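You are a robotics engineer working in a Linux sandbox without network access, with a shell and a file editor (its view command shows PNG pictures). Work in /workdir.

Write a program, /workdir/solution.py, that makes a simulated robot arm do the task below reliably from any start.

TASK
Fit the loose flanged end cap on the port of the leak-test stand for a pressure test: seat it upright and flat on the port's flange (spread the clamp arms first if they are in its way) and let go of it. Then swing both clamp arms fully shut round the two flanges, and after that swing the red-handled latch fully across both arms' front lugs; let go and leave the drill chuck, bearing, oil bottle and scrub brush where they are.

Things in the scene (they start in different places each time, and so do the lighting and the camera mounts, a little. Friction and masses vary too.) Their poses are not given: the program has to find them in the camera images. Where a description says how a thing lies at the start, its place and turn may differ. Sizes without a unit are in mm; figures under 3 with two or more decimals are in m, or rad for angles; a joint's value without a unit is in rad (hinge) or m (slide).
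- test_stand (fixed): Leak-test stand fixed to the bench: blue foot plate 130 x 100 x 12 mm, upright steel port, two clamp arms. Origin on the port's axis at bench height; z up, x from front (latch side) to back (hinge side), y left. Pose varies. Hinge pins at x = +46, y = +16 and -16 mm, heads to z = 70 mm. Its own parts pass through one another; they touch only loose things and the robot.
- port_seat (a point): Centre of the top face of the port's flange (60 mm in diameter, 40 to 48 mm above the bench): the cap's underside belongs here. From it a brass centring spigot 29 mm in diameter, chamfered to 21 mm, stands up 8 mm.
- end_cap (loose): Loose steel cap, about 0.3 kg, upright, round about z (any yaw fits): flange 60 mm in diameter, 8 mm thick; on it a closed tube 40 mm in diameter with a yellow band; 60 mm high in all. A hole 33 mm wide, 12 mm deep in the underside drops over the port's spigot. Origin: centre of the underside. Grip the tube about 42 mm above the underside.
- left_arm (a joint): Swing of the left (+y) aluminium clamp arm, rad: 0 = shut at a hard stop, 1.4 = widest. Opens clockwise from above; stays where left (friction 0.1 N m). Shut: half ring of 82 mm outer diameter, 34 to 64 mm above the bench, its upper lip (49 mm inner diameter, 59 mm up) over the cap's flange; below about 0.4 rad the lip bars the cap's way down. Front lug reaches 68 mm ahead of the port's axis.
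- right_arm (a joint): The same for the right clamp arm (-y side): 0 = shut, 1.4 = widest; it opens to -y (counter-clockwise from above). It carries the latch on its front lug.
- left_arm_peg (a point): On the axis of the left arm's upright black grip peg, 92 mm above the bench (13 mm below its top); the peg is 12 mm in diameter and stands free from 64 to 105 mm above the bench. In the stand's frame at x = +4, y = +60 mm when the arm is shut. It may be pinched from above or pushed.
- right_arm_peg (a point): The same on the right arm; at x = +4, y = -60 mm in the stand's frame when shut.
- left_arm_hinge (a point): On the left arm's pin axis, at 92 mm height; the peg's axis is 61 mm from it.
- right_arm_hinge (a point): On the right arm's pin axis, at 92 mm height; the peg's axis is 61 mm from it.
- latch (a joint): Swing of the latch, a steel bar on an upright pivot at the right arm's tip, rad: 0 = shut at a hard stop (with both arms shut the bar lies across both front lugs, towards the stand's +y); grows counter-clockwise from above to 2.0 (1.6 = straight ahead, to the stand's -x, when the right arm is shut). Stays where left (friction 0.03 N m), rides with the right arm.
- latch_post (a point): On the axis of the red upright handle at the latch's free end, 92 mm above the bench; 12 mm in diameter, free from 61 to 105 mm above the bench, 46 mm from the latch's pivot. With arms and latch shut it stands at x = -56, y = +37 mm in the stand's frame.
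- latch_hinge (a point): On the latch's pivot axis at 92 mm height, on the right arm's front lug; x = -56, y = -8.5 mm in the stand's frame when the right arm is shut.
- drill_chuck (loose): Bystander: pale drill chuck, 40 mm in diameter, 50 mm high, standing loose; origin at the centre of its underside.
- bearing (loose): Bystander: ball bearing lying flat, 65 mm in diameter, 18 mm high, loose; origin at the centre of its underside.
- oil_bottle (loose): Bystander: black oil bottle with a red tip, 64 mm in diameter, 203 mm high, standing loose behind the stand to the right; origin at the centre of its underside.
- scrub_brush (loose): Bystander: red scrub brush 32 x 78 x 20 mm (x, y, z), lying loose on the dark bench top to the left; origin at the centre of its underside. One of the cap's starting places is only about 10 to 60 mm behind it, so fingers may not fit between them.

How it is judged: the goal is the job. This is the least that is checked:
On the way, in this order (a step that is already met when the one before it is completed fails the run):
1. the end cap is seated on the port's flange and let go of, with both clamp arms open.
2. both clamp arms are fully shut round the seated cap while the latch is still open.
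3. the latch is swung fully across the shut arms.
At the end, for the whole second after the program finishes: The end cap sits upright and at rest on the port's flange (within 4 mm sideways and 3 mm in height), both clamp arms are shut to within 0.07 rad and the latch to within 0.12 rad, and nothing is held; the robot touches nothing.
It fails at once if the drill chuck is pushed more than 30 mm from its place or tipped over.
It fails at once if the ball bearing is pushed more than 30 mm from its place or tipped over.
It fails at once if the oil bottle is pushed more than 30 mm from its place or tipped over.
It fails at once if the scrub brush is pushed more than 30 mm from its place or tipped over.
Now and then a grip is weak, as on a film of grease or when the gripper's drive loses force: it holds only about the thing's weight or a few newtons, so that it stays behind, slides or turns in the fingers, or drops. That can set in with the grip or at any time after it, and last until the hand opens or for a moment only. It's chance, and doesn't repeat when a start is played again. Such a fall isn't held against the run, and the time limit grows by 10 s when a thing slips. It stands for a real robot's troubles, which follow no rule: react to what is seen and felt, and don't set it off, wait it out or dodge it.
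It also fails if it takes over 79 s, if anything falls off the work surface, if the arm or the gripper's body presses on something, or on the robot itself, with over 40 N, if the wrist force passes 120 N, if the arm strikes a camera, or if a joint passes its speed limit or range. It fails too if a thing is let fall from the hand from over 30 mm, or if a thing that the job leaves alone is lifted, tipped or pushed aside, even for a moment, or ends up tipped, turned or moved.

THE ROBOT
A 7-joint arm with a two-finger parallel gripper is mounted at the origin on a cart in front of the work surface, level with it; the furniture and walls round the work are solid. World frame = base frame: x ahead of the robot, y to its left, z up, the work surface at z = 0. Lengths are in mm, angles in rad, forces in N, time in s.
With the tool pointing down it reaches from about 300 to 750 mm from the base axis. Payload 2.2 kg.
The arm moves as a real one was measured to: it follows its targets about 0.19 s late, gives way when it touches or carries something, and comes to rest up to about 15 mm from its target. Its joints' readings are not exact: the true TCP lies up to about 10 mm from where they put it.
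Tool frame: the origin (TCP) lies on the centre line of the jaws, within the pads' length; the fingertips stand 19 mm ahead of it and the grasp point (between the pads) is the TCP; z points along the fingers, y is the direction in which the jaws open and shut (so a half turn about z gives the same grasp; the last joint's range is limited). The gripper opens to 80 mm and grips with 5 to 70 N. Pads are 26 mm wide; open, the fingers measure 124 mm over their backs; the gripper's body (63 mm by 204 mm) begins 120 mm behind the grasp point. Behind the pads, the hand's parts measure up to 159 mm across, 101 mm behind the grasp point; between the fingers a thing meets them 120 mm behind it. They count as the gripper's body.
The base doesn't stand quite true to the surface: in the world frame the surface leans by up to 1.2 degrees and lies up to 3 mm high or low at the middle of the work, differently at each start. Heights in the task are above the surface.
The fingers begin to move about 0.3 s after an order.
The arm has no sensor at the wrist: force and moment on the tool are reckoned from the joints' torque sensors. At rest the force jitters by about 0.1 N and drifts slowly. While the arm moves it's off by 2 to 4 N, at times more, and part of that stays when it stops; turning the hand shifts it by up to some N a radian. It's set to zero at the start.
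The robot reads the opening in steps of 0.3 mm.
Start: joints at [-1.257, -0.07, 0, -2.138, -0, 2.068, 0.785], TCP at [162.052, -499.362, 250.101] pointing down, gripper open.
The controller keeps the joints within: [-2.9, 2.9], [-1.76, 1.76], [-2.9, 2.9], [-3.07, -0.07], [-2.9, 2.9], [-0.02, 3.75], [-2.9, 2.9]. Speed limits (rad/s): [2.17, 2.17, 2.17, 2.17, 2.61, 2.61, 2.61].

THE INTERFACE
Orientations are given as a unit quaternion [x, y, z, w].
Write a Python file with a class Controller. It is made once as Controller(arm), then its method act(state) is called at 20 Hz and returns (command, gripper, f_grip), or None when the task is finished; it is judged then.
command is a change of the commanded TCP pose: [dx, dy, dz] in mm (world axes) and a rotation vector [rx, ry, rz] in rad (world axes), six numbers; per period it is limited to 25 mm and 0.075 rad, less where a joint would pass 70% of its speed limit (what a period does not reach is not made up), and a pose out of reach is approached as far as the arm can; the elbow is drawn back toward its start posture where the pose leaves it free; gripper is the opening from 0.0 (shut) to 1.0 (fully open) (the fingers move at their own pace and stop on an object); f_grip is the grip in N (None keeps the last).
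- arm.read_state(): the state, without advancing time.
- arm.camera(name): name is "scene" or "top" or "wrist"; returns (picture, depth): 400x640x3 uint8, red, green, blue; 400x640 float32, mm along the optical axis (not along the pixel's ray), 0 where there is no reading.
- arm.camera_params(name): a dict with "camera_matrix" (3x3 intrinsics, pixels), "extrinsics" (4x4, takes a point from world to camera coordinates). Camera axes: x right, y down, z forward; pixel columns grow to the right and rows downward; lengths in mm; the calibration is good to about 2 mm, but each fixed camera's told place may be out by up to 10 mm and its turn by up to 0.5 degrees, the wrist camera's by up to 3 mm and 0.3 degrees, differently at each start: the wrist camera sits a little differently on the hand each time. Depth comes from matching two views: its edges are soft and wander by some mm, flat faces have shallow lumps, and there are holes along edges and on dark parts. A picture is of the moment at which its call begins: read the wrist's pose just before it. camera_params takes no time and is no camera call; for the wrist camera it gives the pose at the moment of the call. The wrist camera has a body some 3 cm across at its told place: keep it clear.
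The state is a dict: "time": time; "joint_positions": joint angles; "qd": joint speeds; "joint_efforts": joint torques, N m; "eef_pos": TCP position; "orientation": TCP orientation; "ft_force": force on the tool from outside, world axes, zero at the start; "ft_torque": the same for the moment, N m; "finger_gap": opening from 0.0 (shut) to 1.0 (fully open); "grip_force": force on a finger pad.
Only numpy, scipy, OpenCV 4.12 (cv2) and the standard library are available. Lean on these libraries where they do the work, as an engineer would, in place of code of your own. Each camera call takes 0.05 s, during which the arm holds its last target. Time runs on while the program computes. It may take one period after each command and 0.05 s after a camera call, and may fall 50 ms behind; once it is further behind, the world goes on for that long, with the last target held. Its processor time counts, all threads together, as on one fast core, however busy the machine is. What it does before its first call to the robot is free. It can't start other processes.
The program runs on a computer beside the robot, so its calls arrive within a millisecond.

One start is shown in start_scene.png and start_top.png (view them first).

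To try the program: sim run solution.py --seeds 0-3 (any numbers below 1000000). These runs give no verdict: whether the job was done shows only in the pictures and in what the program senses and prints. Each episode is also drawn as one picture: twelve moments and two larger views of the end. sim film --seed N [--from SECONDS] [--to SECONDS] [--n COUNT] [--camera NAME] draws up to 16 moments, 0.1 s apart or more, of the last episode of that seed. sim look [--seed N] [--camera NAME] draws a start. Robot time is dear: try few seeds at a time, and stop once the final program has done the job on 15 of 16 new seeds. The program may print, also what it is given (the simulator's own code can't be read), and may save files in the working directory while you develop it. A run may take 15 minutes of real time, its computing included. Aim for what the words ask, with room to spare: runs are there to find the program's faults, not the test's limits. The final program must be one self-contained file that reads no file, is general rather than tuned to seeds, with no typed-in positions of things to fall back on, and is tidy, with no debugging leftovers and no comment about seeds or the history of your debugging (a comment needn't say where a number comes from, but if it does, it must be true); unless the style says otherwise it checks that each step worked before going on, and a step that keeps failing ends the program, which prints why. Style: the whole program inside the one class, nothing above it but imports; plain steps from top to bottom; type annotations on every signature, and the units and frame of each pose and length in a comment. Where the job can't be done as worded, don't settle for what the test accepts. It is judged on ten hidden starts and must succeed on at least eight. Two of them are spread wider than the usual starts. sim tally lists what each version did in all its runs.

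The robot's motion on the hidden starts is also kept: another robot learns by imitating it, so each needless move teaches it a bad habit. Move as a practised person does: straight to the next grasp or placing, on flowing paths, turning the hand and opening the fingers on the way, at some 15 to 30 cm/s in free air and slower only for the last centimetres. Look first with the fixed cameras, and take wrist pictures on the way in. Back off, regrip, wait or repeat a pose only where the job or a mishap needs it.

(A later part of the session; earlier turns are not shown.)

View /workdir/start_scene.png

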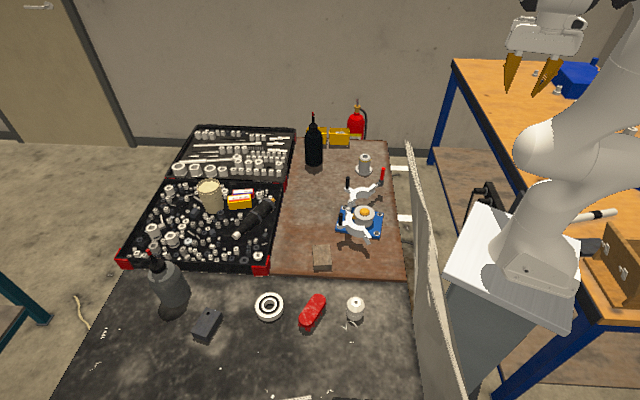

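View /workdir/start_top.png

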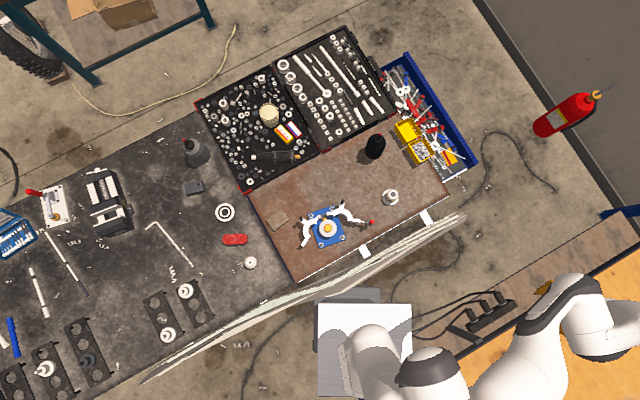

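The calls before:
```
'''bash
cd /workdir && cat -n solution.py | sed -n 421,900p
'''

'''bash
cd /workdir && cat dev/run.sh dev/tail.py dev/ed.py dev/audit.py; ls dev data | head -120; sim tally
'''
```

```text
   421	        radii = np.hypot(path[:, 0], path[:, 1])
   422	        outward = path[radii.argmin(), :2] / radii.min()
   423	        bulge = max(0.0, min(380.0, radii[0], radii[-1]) - radii.min())  # mm, keeps away from the robot's base
   424	        path[:, :2] += np.outer(4 * share * (1 - share), bulge * outward)
   425	
   426	        things = np.vstack([self.clutter, self.stand_points()])
   427	        things = things[cKDTree(path[:, :2]).query(things[:, :2], distance_upper_bound=140)[0] < np.inf]
   428	        boxes = self.hand_boxes(2 * self.TUBE_RADIUS if carrying else self.opening)
   429	        if carrying:
   430	            boxes = np.vstack([boxes, [0, 0, self.FLANGE_RADIUS, self.FLANGE_RADIUS, -self.held[2]]])
   431	        for pose in path:
   432	            local = (self.spots(things) - self.spots(pose)) * np.exp(-1j * pose[3])
   433	            near = ((abs(local.real - boxes[:, :1]) < boxes[:, 2:3] + margin)
   434	                    & (abs(-local.imag - boxes[:, 1:2]) < boxes[:, 3:4] + margin))
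   435	            needed = np.max(things[:, 2] - boxes[:, 4:], where=near, initial=0) + 15
   436	            pose[2] = max(pose[2], self.bench_z(pose) + needed)
   437	        outline = np.vstack([np.c_[share, path[:, 2]], [[0, -1e3], [1, -1e3]]])
   438	        ridge = np.sort([i for i in ConvexHull(outline).vertices if i < len(path)])
   439	        path[:, 2] = np.interp(share, share[ridge], path[ridge, 2])
   440	        self.add(path[0], self.BRISK)
   441	        self.add(path, min(self.FAST, self.BRISK + 0.4 * np.linalg.norm((goal - start)[:2])))
   442	        self.add(goal, self.BRISK * 0.8)
   443	
   444	    def hand_boxes(self, gap: float) -> np.ndarray:
   445	        """The hand at an opening (mm) as rows [x, y, half x, half y, start behind the TCP]: tool frame, mm."""
   446	        fingers = [[0, 0, 13, gap / 2 + thickness, behind]
   447	                   for behind, thickness in ((-self.FINGERTIP, 9), (-5, 16), (10, 24), (30, 32), (55, 40))]
   448	        return np.array(fingers + [[0, 0, 32, 102, 120], [82, 24, 20, 20, 145]])
   449	
   450	    def clearance(self, pose: np.ndarray, gap: float, things: np.ndarray) -> float:
   451	        """Room (mm) between the hand at a pose and opening (mm) and things given as rows [x, y, height]."""
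   452	        things = things[abs(self.spots(things) - self.spots(pose)) < 200]
   453	        local = self.rotation(pose).inv().apply(things + [0, 0, self.bench_z(pose)] - pose[:3])
   454	        boxes = self.hand_boxes(gap)
   455	        apart = np.maximum.reduce([abs(local[:, 0] - boxes[:, :1]) - boxes[:, 2:3],
   456	                                   abs(local[:, 1] - boxes[:, 1:2]) - boxes[:, 3:4], local[:, 2] + boxes[:, 4:]])
   457	        return float(apart.min(initial=100))
   458	
   459	    # ------------------------------------------------------------------ the stand's and the cap's shapes
   460	
   461	    def on_arm(self, side: str, spot: Any, angle: float) -> Any:
   462	        """Where spots of the shut left arm (stand frame) lie on that side's arm at an angle (rad): world."""
   463	        swung = self.HINGE + (spot - self.HINGE) * np.exp(-1j * angle)
   464	        return self.port + (swung if side == "left" else np.conj(swung)) * np.exp(1j * self.stand_yaw)
   465	
   466	    def peg(self, lever: str, angle: float) -> complex:
   467	        """The spot (world) of a lever's peg when the lever stands at an angle (rad)."""
   468	        if lever != "latch":
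   469	            return self.on_arm(lever, self.PEG, angle)
   470	        post = self.LATCH_HINGE + (self.LATCH_POST - self.LATCH_HINGE) * np.exp(1j * angle)
   471	        return self.on_arm("right", np.conj(post), self.angles["right"])
   472	
   473	    def stand_points(self) -> np.ndarray:
   474	        """The stand as it is now, as rows [x, y, height]: world, mm."""
   475	        ring = np.exp(2j * np.pi * np.arange(12) / 12)
   476	        spine = np.r_[33 * ring[1:6], self.HINGE, 4 + 47j, self.PEG, -35 + 8j, -50 + 8j, -64 + 8j]
   477	        parts = [(self.on_arm(side, spine, self.angles[side]), self.ARM_HEIGHT + 2) for side in ("left", "right")]
   478	        parts += [(self.peg(lever, angle) + self.PEG_RADIUS * ring, self.PEG_HEIGHT)
   479	                  for lever, angle in self.angles.items()]
   480	        hinge = self.on_arm("right", np.conj(self.LATCH_HINGE), self.angles["right"])
   481	        parts += [(np.linspace(hinge, self.peg("latch", self.angles["latch"]), 5), self.ARM_HEIGHT),
   482	                  (self.port + np.r_[0, 12 * ring, 25 * ring], self.SEAT_HEIGHT + 8)]
   483	        return np.vstack([np.c_[spots.real, spots.imag, np.full(len(spots), height)] for spots, height in parts])
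   484	
   485	    @staticmethod
   486	    def off_box(spots: np.ndarray, centre: complex, half_x: float, half_y: float) -> np.ndarray:
   487	        """How far spots lie outside a rectangle (mm, any one frame; negative inside)."""
   488	        return np.maximum(abs(spots.real - centre.real) - half_x, abs(spots.imag - centre.imag) - half_y)
   489	
   490	    def off_arm(self, spots: np.ndarray, side: str, angle: Any) -> np.ndarray:
   491	        """How far (mm) spots in the stand's frame lie outside the outline of an arm at an angle (rad)."""
   492	        shut = self.HINGE + ((spots if side == "left" else spots.conj()) - self.HINGE) * np.exp(1j * angle)
   493	        ring = np.maximum(abs(abs(shut) - 32.75) - 8.25, np.maximum(3 - shut.imag, 0.45 * shut.real - 0.89 * shut.imag))
   494	        lug = self.off_box(shut, -50 + 8.5j, 18, 5.5)
   495	        stalk = self.off_box(shut, 4 + 50j, 8, 18)
   496	        link = self.off_box(shut, 39 + 17j, 13, 7)
   497	        return np.minimum(np.minimum(ring, lug), np.minimum(stalk, link))
   498	
   499	    def off_cap(self, points: np.ndarray, base: np.ndarray, axis: np.ndarray) -> tuple[np.ndarray, np.ndarray]:
   500	        """Distances (mm) of points from the surface of a cap at base (world) along axis, and from that axis."""
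   501	        along = (points - base) @ axis
   502	        radial = np.linalg.norm(points - base - np.outer(along, axis), axis=1)
   503	        tube = np.maximum(radial - self.TUBE_RADIUS, abs(along - self.CAP_HEIGHT / 2) - self.CAP_HEIGHT / 2)
   504	        tube = np.maximum(tube, (radial - self.TUBE_RADIUS + along - self.CAP_HEIGHT + 3.5) / np.sqrt(2))  # chamfer
   505	        flange = np.maximum(radial - self.FLANGE_RADIUS,
   506	                            abs(along - self.FLANGE_THICKNESS / 2) - self.FLANGE_THICKNESS / 2)
   507	        return np.minimum(tube, flange), radial
   508	
   509	    # ------------------------------------------------------------------ seeing
   510	
   511	    def survey(self) -> None:
   512	        """First look: bench, stand, cap and clutter from above, and the wrist camera's seat from the fingers."""
   513	        self.calibrate_wrist_camera()
   514	        view = self.view("top")
   515	        self.find_stand(view)
   516	        from_stand = cKDTree(self.stand_points()[:, :2]).query(view.points[:, :2], distance_upper_bound=24)[0]
   517	        things = (view.heights > 12) & (view.heights < 215) & (abs(view.spots) > 200) & (abs(view.spots) < 900)
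   518	        things &= (from_stand > 24) | (view.heights > self.PEG_HEIGHT + 5)
   519	        things &= abs(view.spots - self.spots(view.tcp)) > 150  # not the robot's own hand
   520	        self.find_cap(view, things)
   521	        self.cap_home = self.spots(self.cap)
   522	
   523	        # The cap's own points include its smear, which lies behind it along the camera's rays.
   524	        top = self.cap + self.CAP_HEIGHT * self.UP
   525	        rays = view.points - view.eye
   526	        behind_top = np.linalg.norm(np.cross(top - view.eye, rays), axis=1) / np.linalg.norm(rays, axis=1)
   527	        things &= (behind_top > self.TUBE_RADIUS + 10) & (abs(view.spots - self.cap_home) > self.FLANGE_RADIUS + 6)
   528	        clutter = np.c_[view.points[things, :2], view.heights[things]]
   529	        clutter = np.vstack([clutter, self.bottle_points(clutter)])
   530	        clutter = clutter[np.argsort(-clutter[:, 2])]
   531	        self.clutter = clutter[np.unique(np.round(self.spots(clutter) / 7), return_index=True)[1]]
   532	
   533	    def bottle_points(self, clutter: np.ndarray) -> np.ndarray:
   534	        """Rows [x, y, height] (world, mm) that fill in the dark wall and thin tip of each bottle in the clutter."""
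   535	        necks = self.spots(clutter[(clutter[:, 2] > 140) & (clutter[:, 2] < 165)])
   536	        labels = self.clusters(necks, 20) if len(necks) else []
   537	        ring = np.exp(2j * np.pi * np.arange(32) / 32)
   538	        rows = []
   539	        for label in np.unique(labels):
   540	            neck = necks[labels == label]
   541	            if len(neck) > 8 and abs(neck - neck.mean()).max() < 32:
   542	                for radius, height in self.BOTTLE_PROFILE:
   543	                    rows += [[spot.real, spot.imag, height] for spot in neck.mean() + radius * ring]
   544	        return np.reshape(rows, (-1, 3))
   545	
   546	    def view(self, camera: str) -> SimpleNamespace:
   547	        """Takes a picture; returns its points (world, mm) with their spots, heights, colours and areas (mm^2)."""
   548	        self.state = self.arm.read_state()
   549	        tcp, tool = np.array(self.state["eef_pos"]), Rotation.from_quat(self.state["orientation"]).as_matrix()
   550	        points, pixels, areas, picture, projection = self.cloud(camera)
   551	        if camera == "wrist":
   552	            local = (points - tcp) @ tool - self.camera_error  # tool frame
   553	            fingers = (abs(local[:, 0]) < 18) & (abs(local[:, 1]) > self.gap() / 2 - 2) & (local[:, 2] < 25)
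   554	            keep = ~fingers & (local[:, 2] > -40)
   555	            points, pixels, areas = local[keep] @ tool.T + tcp, pixels[keep], areas[keep]
   556	        bench = self.fit_bench(points)
   557	        if camera == "wrist" or not self.bench.any():
   558	            self.bench = bench
   559	        heights = points[:, 2] - points[:, :2] @ bench[:2] - bench[2]
   560	        points[:, 2] = self.bench_z(points) + heights
   561	        hue, saturation, _ = cv2.split(cv2.cvtColor(picture, cv2.COLOR_RGB2HSV))
   562	        red = ((hue < 7) | (hue > 172)) & (saturation > 140)
   563	        blue = (hue > 95) & (hue < 122) & (saturation > 100)
   564	        blur, thinning = (1.5, 2.5) if camera == "wrist" else (4.0, 24.0)  # mm: depth error; thin parts read this low
   565	        return SimpleNamespace(points=points, spots=self.spots(points), heights=heights, areas=areas, blur=blur,
   566	                               thinning=thinning,
   567	                               red=red.flat[pixels], plate=blue.flat[pixels] & (abs(heights - 12) < 2 * blur),
   568	                               red_picture=red, projection=projection, eye=-np.linalg.solve(projection[:, :3], projection[:, 3]),
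   569	                               tcp=tcp, tool=tool)
   570	
   571	    def cloud(self, camera: str) -> tuple[np.ndarray, ...]:
   572	        """Takes a picture; returns its points (world, mm) less the smear at depth edges, their flat pixel indices
   573	        and areas (mm^2), the picture itself and the matrix that projects world points into it."""
   574	        params = self.arm.camera_params(camera)
   575	        picture, depth = self.arm.camera(camera)
   576	        matrix, to_camera = np.array(params["camera_matrix"]), np.array(params["extrinsics"])
   577	        square = np.ones((3, 3), np.uint8)
   578	        steps = cv2.dilate(depth, square) - cv2.erode(np.where(depth > 0, depth, np.float32(1e4)), square)
   579	        stride, steepest = (2, 8) if camera == "wrist" else (1, 25)  # pixels; depth step in pixel widths
   580	        sound = (depth > 0) & (steps < steepest * depth / matrix[0, 0])
   581	        rows, columns = (stride * index for index in np.nonzero(sound[::stride, ::stride]))
   582	        distances = depth[rows, columns].astype(float)
   583	        local = np.c_[columns, rows, np.ones(len(rows))] @ np.linalg.inv(matrix).T * distances[:, None]
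   584	        return ((local - to_camera[:3, 3]) @ to_camera[:3, :3], rows * depth.shape[1] + columns,
   585	                (stride * distances / matrix[0, 0]) ** 2, picture, matrix @ to_camera[:3])
   586	
   587	    def calibrate_wrist_camera(self) -> None:
   588	        """Finds the wrist camera's sideways error from where it shows the fingers' flat sides and inner edges."""
   589	        points = self.cloud("wrist")[0]
   590	        local = Rotation.from_quat(self.state["orientation"]).inv().apply(points - self.state["eef_pos"])
   591	        fingers = local[(local[:, 2] > -40) & (local[:, 2] < 5) & (abs(local[:, 0]) < 25)]
   592	        left, right = fingers[fingers[:, 1] > 0, 1], fingers[fingers[:, 1] < 0, 1]
   593	        if min(len(left), len(right)) > 100:
   594	            self.camera_error[:2] = (np.percentile(fingers[:, 0], 80) - self.FINGER_SIDE,
   595	                                     (np.percentile(left, 3) + np.percentile(right, 97)) / 2 - 0.7)
   596	
   597	    def fit_bench(self, points: np.ndarray) -> np.ndarray:
   598	        """The bench's plane in points (world, mm), as coefficients of z over [x, y, 1]."""
   599	        near = points[(abs(points[:, 2] - self.bench_z(points)) < 28) & self.in_reach(self.spots(points))][::7]
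   600	        if len(near) < 150:
   601	            return self.bench
   602	        terms = np.c_[near[:, :2], np.ones(len(near))]
   603	        plane = self.bench + [0, 0, np.percentile(near[:, 2] - terms @ self.bench, 35)]
   604	        for tolerance in (9, 5, 3, 2.5):
   605	            flat = abs(terms @ plane - near[:, 2]) < tolerance
   606	            plane = np.linalg.lstsq(terms[flat], near[flat, 2], rcond=None)[0]
   607	        return plane
   608	
   609	    @staticmethod
   610	    def clusters(spots: np.ndarray, cell: float) -> np.ndarray:
   611	        """Labels spots so that those in touching cells of that size (mm) share a label."""
   612	        cells = np.c_[spots.real - spots.real.min(), spots.imag - spots.imag.min()] // cell
   613	        index = tuple(cells.astype(int).T)
   614	        grid = np.zeros(cells.max(axis=0).astype(int) + 1, bool)
   615	        grid[index] = True
   616	        return ndimage.label(grid, np.ones((3, 3)))[0][index]
   617	
   618	    def find_stand(self, view: SimpleNamespace) -> None:
   619	        """Finds the stand anywhere within reach by its blue plate; the arms tell its front from its back."""
   620	        blue = view.spots[view.plate & self.in_reach(view.spots)]
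   621	        if len(blue) < 50:
   622	            raise RuntimeError("the stand's blue plate is not in sight")
   623	        labels = self.clusters(blue, 20)
   624	        blue = blue[labels == np.bincount(labels).argmax()]
< truncated lines 205-263 >
...self.xy(self.port), self.stand_yaw, self.angles["left"], self.angles["right"]]
   684	        every = np.arange(len(spots))
   685	        stride = len(every) // 900 + 1
   686	        sample = every[::stride]
   687	        fit = refined(fit, sample[outside(fit, sample) < 30], softness=6.0, inset=1.2)
   688	        for index, side in ((3, "left"), (4, "right")):
   689	            angle, count = self.scan_arm(in_stand(fit, sample[~on_plate[sample]]), side)
   690	            if count * stride * areas[~on_plate].mean() > 450 and abs(angle - fit[index]) > 0.08:
   691	                fit[index] = angle
   692	        fit = refined(fit, sample[outside(fit, sample) < 12], softness=2.0, inset=1.2)
   693	        edges = every[abs(outside(fit, every)) < 2 + view.blur]
   694	        fit = refined(fit, edges[::len(edges) // 1500 + 1], softness=view.blur, inset=1.7)
   695	        inside = outside(fit, every) < view.blur
   696	        if inside[on_plate].mean() < 0.9 or areas[inside & ~on_plate].sum() < 1400:
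   697	            return False
   698	
   699	        self.shift_map(complex(fit[0], fit[1]) - self.port)
   700	        self.stand_yaw = fit[2]
   701	        local = in_stand(fit, every)
   702	        far = ~on_plate & (abs(local - self.HINGE.real) > 55) & (abs(local) > self.FLANGE_RADIUS + 2)
   703	        for index, side in ((3, "left"), (4, "right")):
   704	            if areas[far & (self.off_arm(local, side, fit[index]) < 1)].sum() > 200:
   705	                self.angles[side] = fit[index]
   706	        self.look_at_latch(view)
   707	        return True
   708	
   709	    def shift_map(self, offset: complex) -> None:
   710	        """Moves all that has been seen by an offset (world, mm): it shares one camera error."""
   711	        self.port, self.cap_home = self.port + offset, self.cap_home + offset
   712	        self.clutter, self.cap = (points + [offset.real, offset.imag, 0] for points in (self.clutter, self.cap))
   713	
   714	    def look_at_latch(self, view: SimpleNamespace) -> None:
   715	        """Updates the latch's angle if the top of its red handle is in a view."""
   716	        hinge = self.on_arm("right", np.conj(self.LATCH_HINGE), self.angles["right"])
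   717	        red = view.red & (abs(abs(view.spots - hinge) - 46) < 15) & (abs(view.heights - self.PEG_HEIGHT) < 4)
   718	        if view.areas[red].sum() > 35:
   719	            half_open = self.peg("latch", 1.0) - hinge
   720	            self.angles["latch"] = 1.0 + np.angle((view.spots[red].mean() - hinge) / half_open)
   721	
   722	    def find_cap(self, view: SimpleNamespace, things: np.ndarray) -> None:
   723	        """Finds the upright cap among the marked points of a view by its heights in rings round its axis."""
   724	        tops = view.spots[things & (abs(view.heights - self.CAP_HEIGHT) < 6) & self.in_reach(view.spots)]
   725	        tops = tops[np.unique(np.round(tops / 5), return_index=True)[1]]
   726	        tree = cKDTree(view.points[:, :2], balanced_tree=False)
   727	        rings = ((0, 13, self.CAP_HEIGHT, 2), (25, 29, self.FLANGE_THICKNESS, 1), (35, 44, 0, 1))  # radii, height, weight
   728	        misfits = []
   729	        for spot in tops:
   730	            near = tree.query_ball_point(self.xy(spot), 44)
   731	            radii, heights = abs(view.spots[near] - spot), view.heights[near]
   732	            errors = [abs(heights[(radii >= inner) & (radii < outer)] - height) for inner, outer, height, _ in rings]
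   733	            misfits.append(sum(ring[3] * (np.percentile(error, 60) if len(error) > 8 else 99)
   734	                               for ring, error in zip(rings, errors)))
   735	        if min(misfits, default=99) > 32:
   736	            raise RuntimeError("the cap is not in sight")
   737	        spot = tops[abs(tops - tops[np.argmin(misfits)]) < self.TUBE_RADIUS].mean()
   738	        self.cap = self.at_height(np.r_[self.xy(spot), 0], 0.0)
   739	        self.misfit, self.mspots = np.array(misfits), tops
   740	
   741	    def search_for_cap(self, view: SimpleNamespace) -> Optional[SimpleNamespace]:
   742	        """Looks for the cap, standing or fallen, among the points of a view that nothing known accounts for."""
   743	        known = np.vstack([self.clutter, self.stand_points(), [[0, 0, 0]]])
   744	        low = np.flatnonzero((view.heights > 20) & (view.heights < 135) & self.in_reach(view.spots))
   745	        neighbours = cKDTree(known[:-1, :2]).query(view.points[low, :2], 24, distance_upper_bound=4 + 5 * view.blur)[1]
   746	        new = low[view.heights[low] > known[neighbours, 2].max(axis=1) + 12]
   747	        if len(new) == 0:
   748	            return None
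   749	        labels = self.clusters(view.spots[new], 10)
   750	        sizes = np.bincount(labels, view.areas[new])
   751	        axes = [self.UP] + [np.r_[self.xy(np.sin(tilt) * np.exp(1j * heading)), np.cos(tilt)]
   752	                            for tilt, count in ((0.7, 4), (1.75, 8)) for heading in 2 * np.pi * np.arange(count) / count]
   753	        fits = []
   754	        for label in np.argsort(-sizes)[:2]:
   755	            if sizes[label] > 400:
   756	                points = view.points[new[labels == label]]
   757	                centre = np.r_[points[:, :2].mean(axis=0), np.percentile(points[:, 2], 90) - 30]
   758	                fits += [self.measure_cap(view, centre - self.CAP_HEIGHT / 2 * axis, axis, reach=15) for axis in axes]
   759	        return max(filter(None, fits), key=lambda found: found.area, default=None)
   760	
   761	    def measure_cap(self, view: SimpleNamespace, base: np.ndarray, axis: np.ndarray, reach: float = 25.0,
   762	                    flange_area: float = 100.0) -> Optional[SimpleNamespace]:
   763	        """Fits the cap to a view within reach (mm) of a guess; at least flange_area (mm^2) of its flange must show.
   764	
   765	        Returns its base (world, mm), its axis (world) and the area that fits (mm^2), or None if it is not there."""
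   766	        near = np.flatnonzero((abs(view.spots - self.spots(base)) < 70 + reach) & (view.heights > 2 * view.blur + 1))
   767	        near = near[self.off_cap(view.points[near], base, axis)[0] < reach]
   768	        stride = len(near) // 500 + 1
   769	        points, areas = view.points[near[::stride]], stride * view.areas[near[::stride]]
   770	        if areas.sum() < 700:
   771	            return None
   772	        middle = self.CAP_HEIGHT / 2
   773	
   774	        def placed(fit: np.ndarray) -> tuple[np.ndarray, np.ndarray]:
   775	            direction = fit[3:] / np.linalg.norm(fit[3:])
   776	            return fit[:3] - middle * direction, direction
   777	
   778	        start = fit = np.r_[base + middle * axis, 40 * axis]
   779	        for softness, stiffness in ((8.0, 8.0), (1.2, 0.3)):  # mm; how firmly the guessed axis is kept
   780	            fit = least_squares(lambda f: np.r_[self.off_cap(points, *placed(f))[0],
   781	                                                np.repeat(stiffness * (f - start)[3:] / 4, 16)], fit,
   782	                                loss="cauchy", f_scale=softness, max_nfev=12, ftol=1e-3).x
   783	        off, radial = self.off_cap(points, *placed(fit))
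   784	        on = abs(off) < view.blur
   785	        flange = radial > self.TUBE_RADIUS + 3
   786	        if areas[on & ~flange].sum() < 600 or areas[on & flange].sum() < flange_area or on.sum() < 0.6 * np.sum(off < 4):
   787	            return None
   788	        base, axis = placed(fit)
   789	        return SimpleNamespace(base=base, axis=axis, area=areas[on].sum() - areas[off < -2 * view.blur].sum())
   790	
   791	    def look_while_carrying(self) -> None:
   792	        """Measures the cap in the fingers and the stand in one wrist picture, and aims the plan accordingly."""
   793	        before = self.seat_pose()
   794	        view = self.view("wrist")
   795	        found = self.measure_cap(view, view.tcp + view.tool @ self.held, view.tool @ self.held_axis, flange_area=0)
   796	        if found is not None:
   797	            self.held, self.held_axis = (found.base - view.tcp) @ view.tool, found.axis @ view.tool
   798	        self.look_at_stand(view)
   799	        self.shift((self.seat_pose() - before)[:3])
   800	
   801	    def cap_is_seated(self, view: SimpleNamespace) -> bool:
   802	        seat = self.at_height(np.r_[self.xy(self.port), 0], self.SEAT_HEIGHT)
   803	        found = self.measure_cap(view, seat, self.UP, reach=4, flange_area=0)
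   804	        if found is None:
   805	            return False
   806	        off = found.base + self.CAP_HEIGHT * (found.axis - self.UP) - seat  # of its top, which is what shows best
   807	        return np.hypot(off[0], off[1]) < 6 and abs(off[2]) < 2.5 and found.axis[2] > np.cos(0.1)
   808	
   809	    # ------------------------------------------------------------------ moving
   810	
   811	    def add(self, poses: np.ndarray, speed: float) -> None:
   812	        """Appends straight legs through one or more poses to the plan, at a speed (mm/s)."""
   813	        path = np.vstack([self.goal(), poses])
   814	        legs = np.diff(path, axis=0)
   815	        times = np.r_[0, np.cumsum(np.maximum(np.linalg.norm(legs[:, :3], axis=1) / speed,
   816	                                              np.linalg.norm(legs[:, 3:], axis=1) / self.TURN_RATE))]
   817	        if times[-1] > 1e-6:
   818	            ticks = np.linspace(0, times[-1], max(1, round(times[-1] / self.PERIOD)) + 1)[1:]
   819	            self.plan += list(np.array([np.interp(ticks, times, column) for column in path.T]).T)
   820	
   821	    def shift(self, offset: np.ndarray) -> None:
   822	        """Moves the rest of the plan by an offset (world, mm)."""
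   823	        self.plan = [pose + np.r_[offset, 0, 0, 0] for pose in self.plan or [self.goal()]]
   824	
   825	    def until(self, done: Callable[[], bool], patience: float = 3.0) -> Step:
   826	        """Follows the plan until done() holds, or for patience (s) beyond the plan's end."""
   827	        deadline = self.state["time"] + len(self.plan) * self.PERIOD + patience
   828	        while not done() and self.state["time"] < deadline:
   829	            yield
   830	
   831	    def servo(self) -> np.ndarray:
   832	        """This period's command: the next smoothed pose, led by the arm's expected give and trimmed by feedback."""
   833	        state = self.arm.read_state()
   834	        periods = int(np.clip(round((state["time"] - self.history[-1][0]) / self.PERIOD), 1, 2))
   835	        for _ in range(periods):
   836	            self.window.append(self.plan.pop(0) if self.plan else self.window[-1])
   837	        weights = np.hanning(len(self.window))[1:-1]
   838	        last, target, coming = (np.average(list(self.window)[i:i + len(weights)], 0, weights) for i in range(3))
   839	        self.history.append(np.r_[state["time"], target])
   840	
   841	        history = np.array(self.history)
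   842	        due = np.array([np.interp(state["time"] - self.LAG, history[:, 0], column) for column in history.T[1:]])
   843	        twist = (self.rotation(due) * Rotation.from_quat(state["orientation"]).inv()).as_rotvec()
   844	        limits = np.repeat([12.0, 0.05], 3)  # mm, rad
   845	        error = np.clip(np.r_[due[:3] - state["eef_pos"], twist], -limits, limits)
   846	        self.trim = np.clip(self.trim + 1.5 * periods * self.PERIOD * error, -limits, limits)
   847	        offset = self.trim + 0.5 * error + np.repeat([0.07, 0.0], 3) * (error - self.error) / (periods * self.PERIOD)
   848	        offset += self.give(state, (coming - last) / (2 * self.PERIOD), (coming - 2 * target + last) / self.PERIOD ** 2)
   849	        self.error = error
   850	
   851	        move = target[:3] + offset[:3] - self.sent_position
   852	        turn = (Rotation.from_rotvec(offset[3:]) * self.rotation(target) * self.sent_rotation.inv()).as_rotvec()
   853	        move /= max(1.0, np.linalg.norm(move) / 24)
   854	        turn /= max(1.0, np.linalg.norm(turn) / 0.074)
   855	        self.sent_position = self.sent_position + move
   856	        self.sent_rotation = Rotation.from_rotvec(turn) * self.sent_rotation
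   857	        return np.r_[move, turn]
   858	
   859	    def give(self, state: dict, rate: np.ndarray, acceleration: np.ndarray) -> np.ndarray:
   860	        """How far the springy arm stays behind a pose that changes at this rate and acceleration: world, mm and rad."""
   861	        frame, origins, axes = np.eye(4), [], []
   862	        for (a, d, alpha), angle in zip(self.LINKS, state["joint_positions"]):
   863	            link = np.eye(4)
   864	            link[:3, :3] = Rotation.from_euler("XZ", [alpha, angle]).as_matrix()
   865	            link[:3, 3] = a, -d * np.sin(alpha), d * np.cos(alpha)
   866	            frame = frame @ link
   867	            origins.append(frame[:3, 3])
   868	            axes.append(frame[:3, 2])
   869	        at_tcp, at_wrist = (np.c_[np.cross(axes, point - np.array(origins)), axes].T  # Jacobians, SI
   870	                            for point in (np.array(state["eef_pos"]) / 1000, origins[-1] + 0.078 * axes[-1]))
   871	        stiffness, damping, inertia = (np.diag(terms[:7]) + at_wrist.T @ np.diag(np.repeat(terms[7:], 3)) @ at_wrist
   872	                                       for terms in (self.STIFFNESS, self.DAMPING, self.INERTIA))
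   873	        to_si = np.repeat([0.001, 1.0], 3)
   874	        speeds, gains = (np.linalg.pinv(at_tcp) @ (to_si * change[[0, 1, 2, 4, 5, 3]]) for change in (rate, acceleration))
   875	        torques = damping @ speeds + inertia @ gains + self.FRICTION * np.tanh(speeds / 0.025) + self.load * at_tcp[2]
   876	        return at_tcp @ np.linalg.solve(stiffness, torques) / to_si
   877	
   878	    # ------------------------------------------------------------------ small helpers
   879	
   880	    def goal(self) -> np.ndarray:
   881	        """The pose at which the plan ends."""
   882	        return (self.plan[-1] if self.plan else self.window[-1]).copy()
   883	
   884	    def distance_to(self, pose: np.ndarray) -> float:
   885	        """From the TCP to a pose, mm."""
   886	        return float(np.linalg.norm(pose[:3] - self.state["eef_pos"]))
   887	
   888	    def time_to_go(self) -> float:
   889	        """Until the TCP is about at the plan's end, s."""
   890	        waiting = sum(not np.array_equal(pose, self.goal()) for pose in list(self.window)[5:])
   891	        return (len(self.plan) + waiting) * self.PERIOD + self.LAG
   892	
   893	    def arrived(self) -> bool:
   894	        """Whether the plan has run out and the smoothed target has come to rest."""
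   895	        return not self.plan and np.allclose(self.history[-1][1:], self.goal(), rtol=0, atol=0.01)
   896	
   897	    def gap(self) -> float:
   898	        """Between the pads, mm."""
   899	        return self.state["finger_gap"] * self.FULL_GAP
   900
```

```text
#!/bin/bash
# usage: run.sh tag seeds verbose [extra.py]
cd /workdir; (cat solution.py; echo "TAG='$1'; VERBOSE=$3"; cat dev/tail.py; [ -n "$4" ] && cat $4) > dev/_run.py; sim run dev/_run.py --seeds $2

import pickle, os, time as _t
_Base = Controller
class _Arm:
    def __init__(s, arm): s.arm=arm; s.pics=[]
    def read_state(s): return s.arm.read_state()
    def camera_params(s,n): return s.arm.camera_params(n)
    def camera(s,n):
        st=s.arm.read_state(); p=s.arm.camera_params(n); r=s.arm.camera(n); s.pics.append((n,st,r,p)); return r
class Controller(_Base):
    def __init__(s, arm):
        s.log=[]; s.ev=[]; np.set_printoptions(precision=1,suppress=True,linewidth=200)
        super().__init__(_Arm(arm))
    quiet=False
    def note(s,*a):
        if s.quiet: return
        m='%5.2f '%s.state['time']+' '.join(str(x) for x in a); s.ev.append(m)
        if VERBOSE: print(m)
    def where(s):
        g=s.job; n=[]
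        while g is not None and g.gi_frame: n.append(g.gi_frame.f_code.co_name+':%d'%g.gi_frame.f_lineno); g=g.gi_yieldfrom
        return [x for x in n if not x.startswith('until')][-1] if n else ''
    def act(s, st):
        r=super().act(st)
        if r is not None: r=fault(s,st,r)
        s.log.append((st,s.history[-1].copy(),s.trim.copy(),s.opening,s.where(),s.sent_position,s.sent_rotation.as_quat(),s.load))
        if r is None or (st['time']>70 and not hasattr(s,'saved')):
            s.saved=1
            name='data/run_%s_%d_%d.pkl'%(TAG,round(s.p0.real),round(s.p0.imag)) if hasattr(s,'p0') else 'data/run_fail.pkl'
            print(name, 'end', {k:round(float(v),3) for k,v in s.angles.items()})
            s.arm.camera('top'); s.arm.camera('scene')
            pickle.dump((s.log,s.arm.pics,s.ev),open(name,'wb')); pickle.dump((s.clutter,s.bench),open(name.replace('run_','map_'),'wb'))
        return r
    def survey(s):
        super().survey(); s.p0=s.port; print('start',np.round(s.port),round(s.stand_yaw,2),{k:round(float(v),2) for k,v in s.angles.items()},s.cap,s.camera_error)
    def look_at_stand(s,v,*a,**k):
        r=super().look_at_stand(v,*a,**k); s.note('stand',r,np.round(s.port,1),round(s.stand_yaw,3),[round(float(v),3) for v in s.angles.values()],'tcp',v.tcp); return r
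    def measure_cap(s,v,b,a,*x,**k):
        r=super().measure_cap(v,b,a,*x,**k); s.note('cap guess',b,'->',None if r is None else (r.base,np.degrees(r.axis[:2]),round(r.area)),'tcp',v.tcp); return r
    def look_while_carrying(s):
        super().look_while_carrying(); s.note('held',s.held,np.degrees(s.held_axis[:2]))
    def search_for_cap(s,v):
        s.quiet=True; r=super().search_for_cap(v); s.quiet=False; s.note('search',v.blur,r); return r
def fault(s,st,r): return r
s=open('/workdir/solution.py').read()
def between(a,b,new):
    global s
    i=s.index(a);j=s.index(b,i);s=s[:i]+new+s[j:]
def rep(a,b):
    global s
    assert s.count(a)==1,(a,s.count(a));s=s.replace(a,b)
def save(): open('/workdir/solution.py','w').write(s)
from off import *
from scipy.spatial.transform import Rotation as R
tiles=[]
for fn in sorted(glob.glob('data/run_%s_*'%sys.argv[1])):
    log,pics,ev=pickle.load(open(fn,'rb'));c=object.__new__(Controller);c.clutter,c.bench=pickle.load(open(fn.replace('run_','map_'),'rb'))
    cl=[]
    for l in log:
        st=l[0];M=R.from_quat(st['orientation']).as_matrix();p=np.r_[st['eef_pos'],np.arctan2(M[1,0],M[0,0]),0,0]
        cl.append(c.clearance(p,st['finger_gap']*80,c.clutter))
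    k=int(np.argmin(cl));X=np.array([l[0]['eef_pos'] for l in log]);t=np.array([l[0]['time'] for l in log]);v=np.linalg.norm(np.diff(X,axis=0),axis=1)/np.diff(t)
    g=[l[0]['grip_force'] for l in log if l[7]>0]
    print(fn,'T %.1f'%t[-1],'min clear %.0f at %.1f %s'%(cl[k],t[k],log[k][4]),X[k].round(),'vmax %.0f path %.0f'%(v.max(),(v*np.diff(t)).sum()),'grip min %.0f'%min(g[2:-2]),'stand fails',sum('stand False' in e for e in ev))
    W=[p for p in pics if p[0]=='wrist'][-1][2][0];a=pics[1][2][0];b=pics[-2][2][0]
    I=np.hstack([cv2.resize(a[110:310,190:450],(390,300)),cv2.resize(cv2.absdiff(a,b)[110:310,190:450],(390,300)),W[:300,150:450]])[...,::-1].copy();cv2.putText(I,fn[9:-4],(5,20),0,.7,(0,255,0),2);tiles.append(I)
if len(tiles)%2: tiles.append(tiles[0]*0)
for k in range(0,len(tiles),8): cv2.imwrite('pics/audit%d.png'%(k//8),np.vstack([np.hstack(tiles[i:i+2]) for i in range(k,min(k+8,len(tiles)),2)]))
data:
P.npy
P2.npy
ex1.pkl
map_d_497_-19.pkl
map_d_514_132.pkl
map_d_529_78.pkl
map_d_531_-9.pkl
map_d_536_116.pkl
map_d_542_63.pkl
map_d_571_26.pkl
map_d_575_52.pkl
map_e_410_70.pkl
map_e_432_11.pkl
map_e_489_101.pkl
map_e_544_-3.pkl
map_e_569_51.pkl
map_f_517_87.pkl
map_f_544_-3.pkl
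map_f_560_103.pkl
map_f_569_51.pkl
run_a_548_36.pkl
run_b_502_41.pkl
run_c_480_98.pkl
run_c_507_181.pkl
run_c_546_92.pkl
run_d_497_-19.pkl
run_d_514_132.pkl
run_d_529_78.pkl
run_d_531_-9.pkl
run_d_536_116.pkl
run_d_542_63.pkl
run_d_571_26.pkl
run_d_575_52.pkl
run_e_410_70.pkl
run_e_432_11.pkl
run_e_489_101.pkl
run_e_544_-3.pkl
run_e_569_51.pkl
run_f_517_87.pkl
run_f_544_-3.pkl
run_f_560_103.pkl
run_f_569_51.pkl
s0.pkl
s1.pkl
s2.pkl
s3.pkl
s4.pkl
s5.pkl
s6.pkl
s7.pkl
seeds.txt
t_199284.pkl
t_201430.pkl
t_201853.pkl
t_201965.pkl
t_202072.pkl
t_202425.pkl
t_202491.pkl
t_202529.pkl
t_202545.pkl
t_202570.pkl
t_202649.pkl
t_202654.pkl
t_203095.pkl
t_203275.pkl
t_204020.pkl
t_204243.pkl
t_204254.pkl
t_204415.pkl
t_204802.pkl
t_204837.pkl
t_205080.pkl
t_205122.pkl
t_205220.pkl
t_205248.pkl
t_205538.pkl
t_205705.pkl
t_205741.pkl
t_205789.pkl
t_205855.pkl
t_205904.pkl
t_206149.pkl
t_206574.pkl
t_207047.pkl
t_207095.pkl
t_207498.pkl
t_208583.pkl
t_208898.pkl
t_209532.pkl
t_209876.pkl
t_210133.pkl

dev:
_run.py
audit.py
cap.py
e1.py
e2.py
e3.py
e4.py
e5.py
e6.py
ed.py
ev.py
ex1.py
id1.py
id2.py
id3.py
id4.py
id5.py
kin.py
lat.py
many.py
model.py
off.py
pics.py
rp.py
run.sh
show.py
version 1, dev/cap.py: 8 runs, on seeds 0-7; peak wrist force 0 N, highest fall 0 mm, largest shift of a thing to be left alone 0 mm
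version 2, dev/ex1.py: 1 runs, on seeds 0; peak wrist force 2 N, highest fall 0 mm, largest shift of a thing to be left alone 0 mm
version 3, dev/_run.py: 1 runs, on seeds 0; peak wrist force 9 N, highest fall 0 mm, largest shift of a thing to be left alone 0 mm
version 4, dev/_run.py: 1 runs, on seeds 5; peak wrist force 12 N, highest fall 0 mm, largest shift of a thing to be left alone 0 mm
version 5, dev/_run.py: 3 runs, on seeds 1-3; peak wrist force 11 N, highest fall 0 mm, largest shift of a thing to be left alone 0 mm
version 6, dev/_run.py: 8 runs, on seeds 10-17; peak wrist force 11 N, highest fall 0 mm, largest shift of a thing to be left alone 0 mm
version 7, dev/cap.py: 40 runs, on seeds 100-139; peak wrist force 0 N, highest fall 0 mm, largest shift of a thing to be left alone 0 mm
version 8, dev/_run.py: 5 runs, on seeds 105,115,128-129,134; peak wrist force 13 N, highest fall 0 mm, largest shift of a thing to be left alone 0 mm
version 9, dev/_run.py: 4 runs, on seeds 118,128,134,138; peak wrist force 10 N, highest fall 0 mm, largest shift of a thing to be left alone 0 mm
The program as it stands hasn't run.
```

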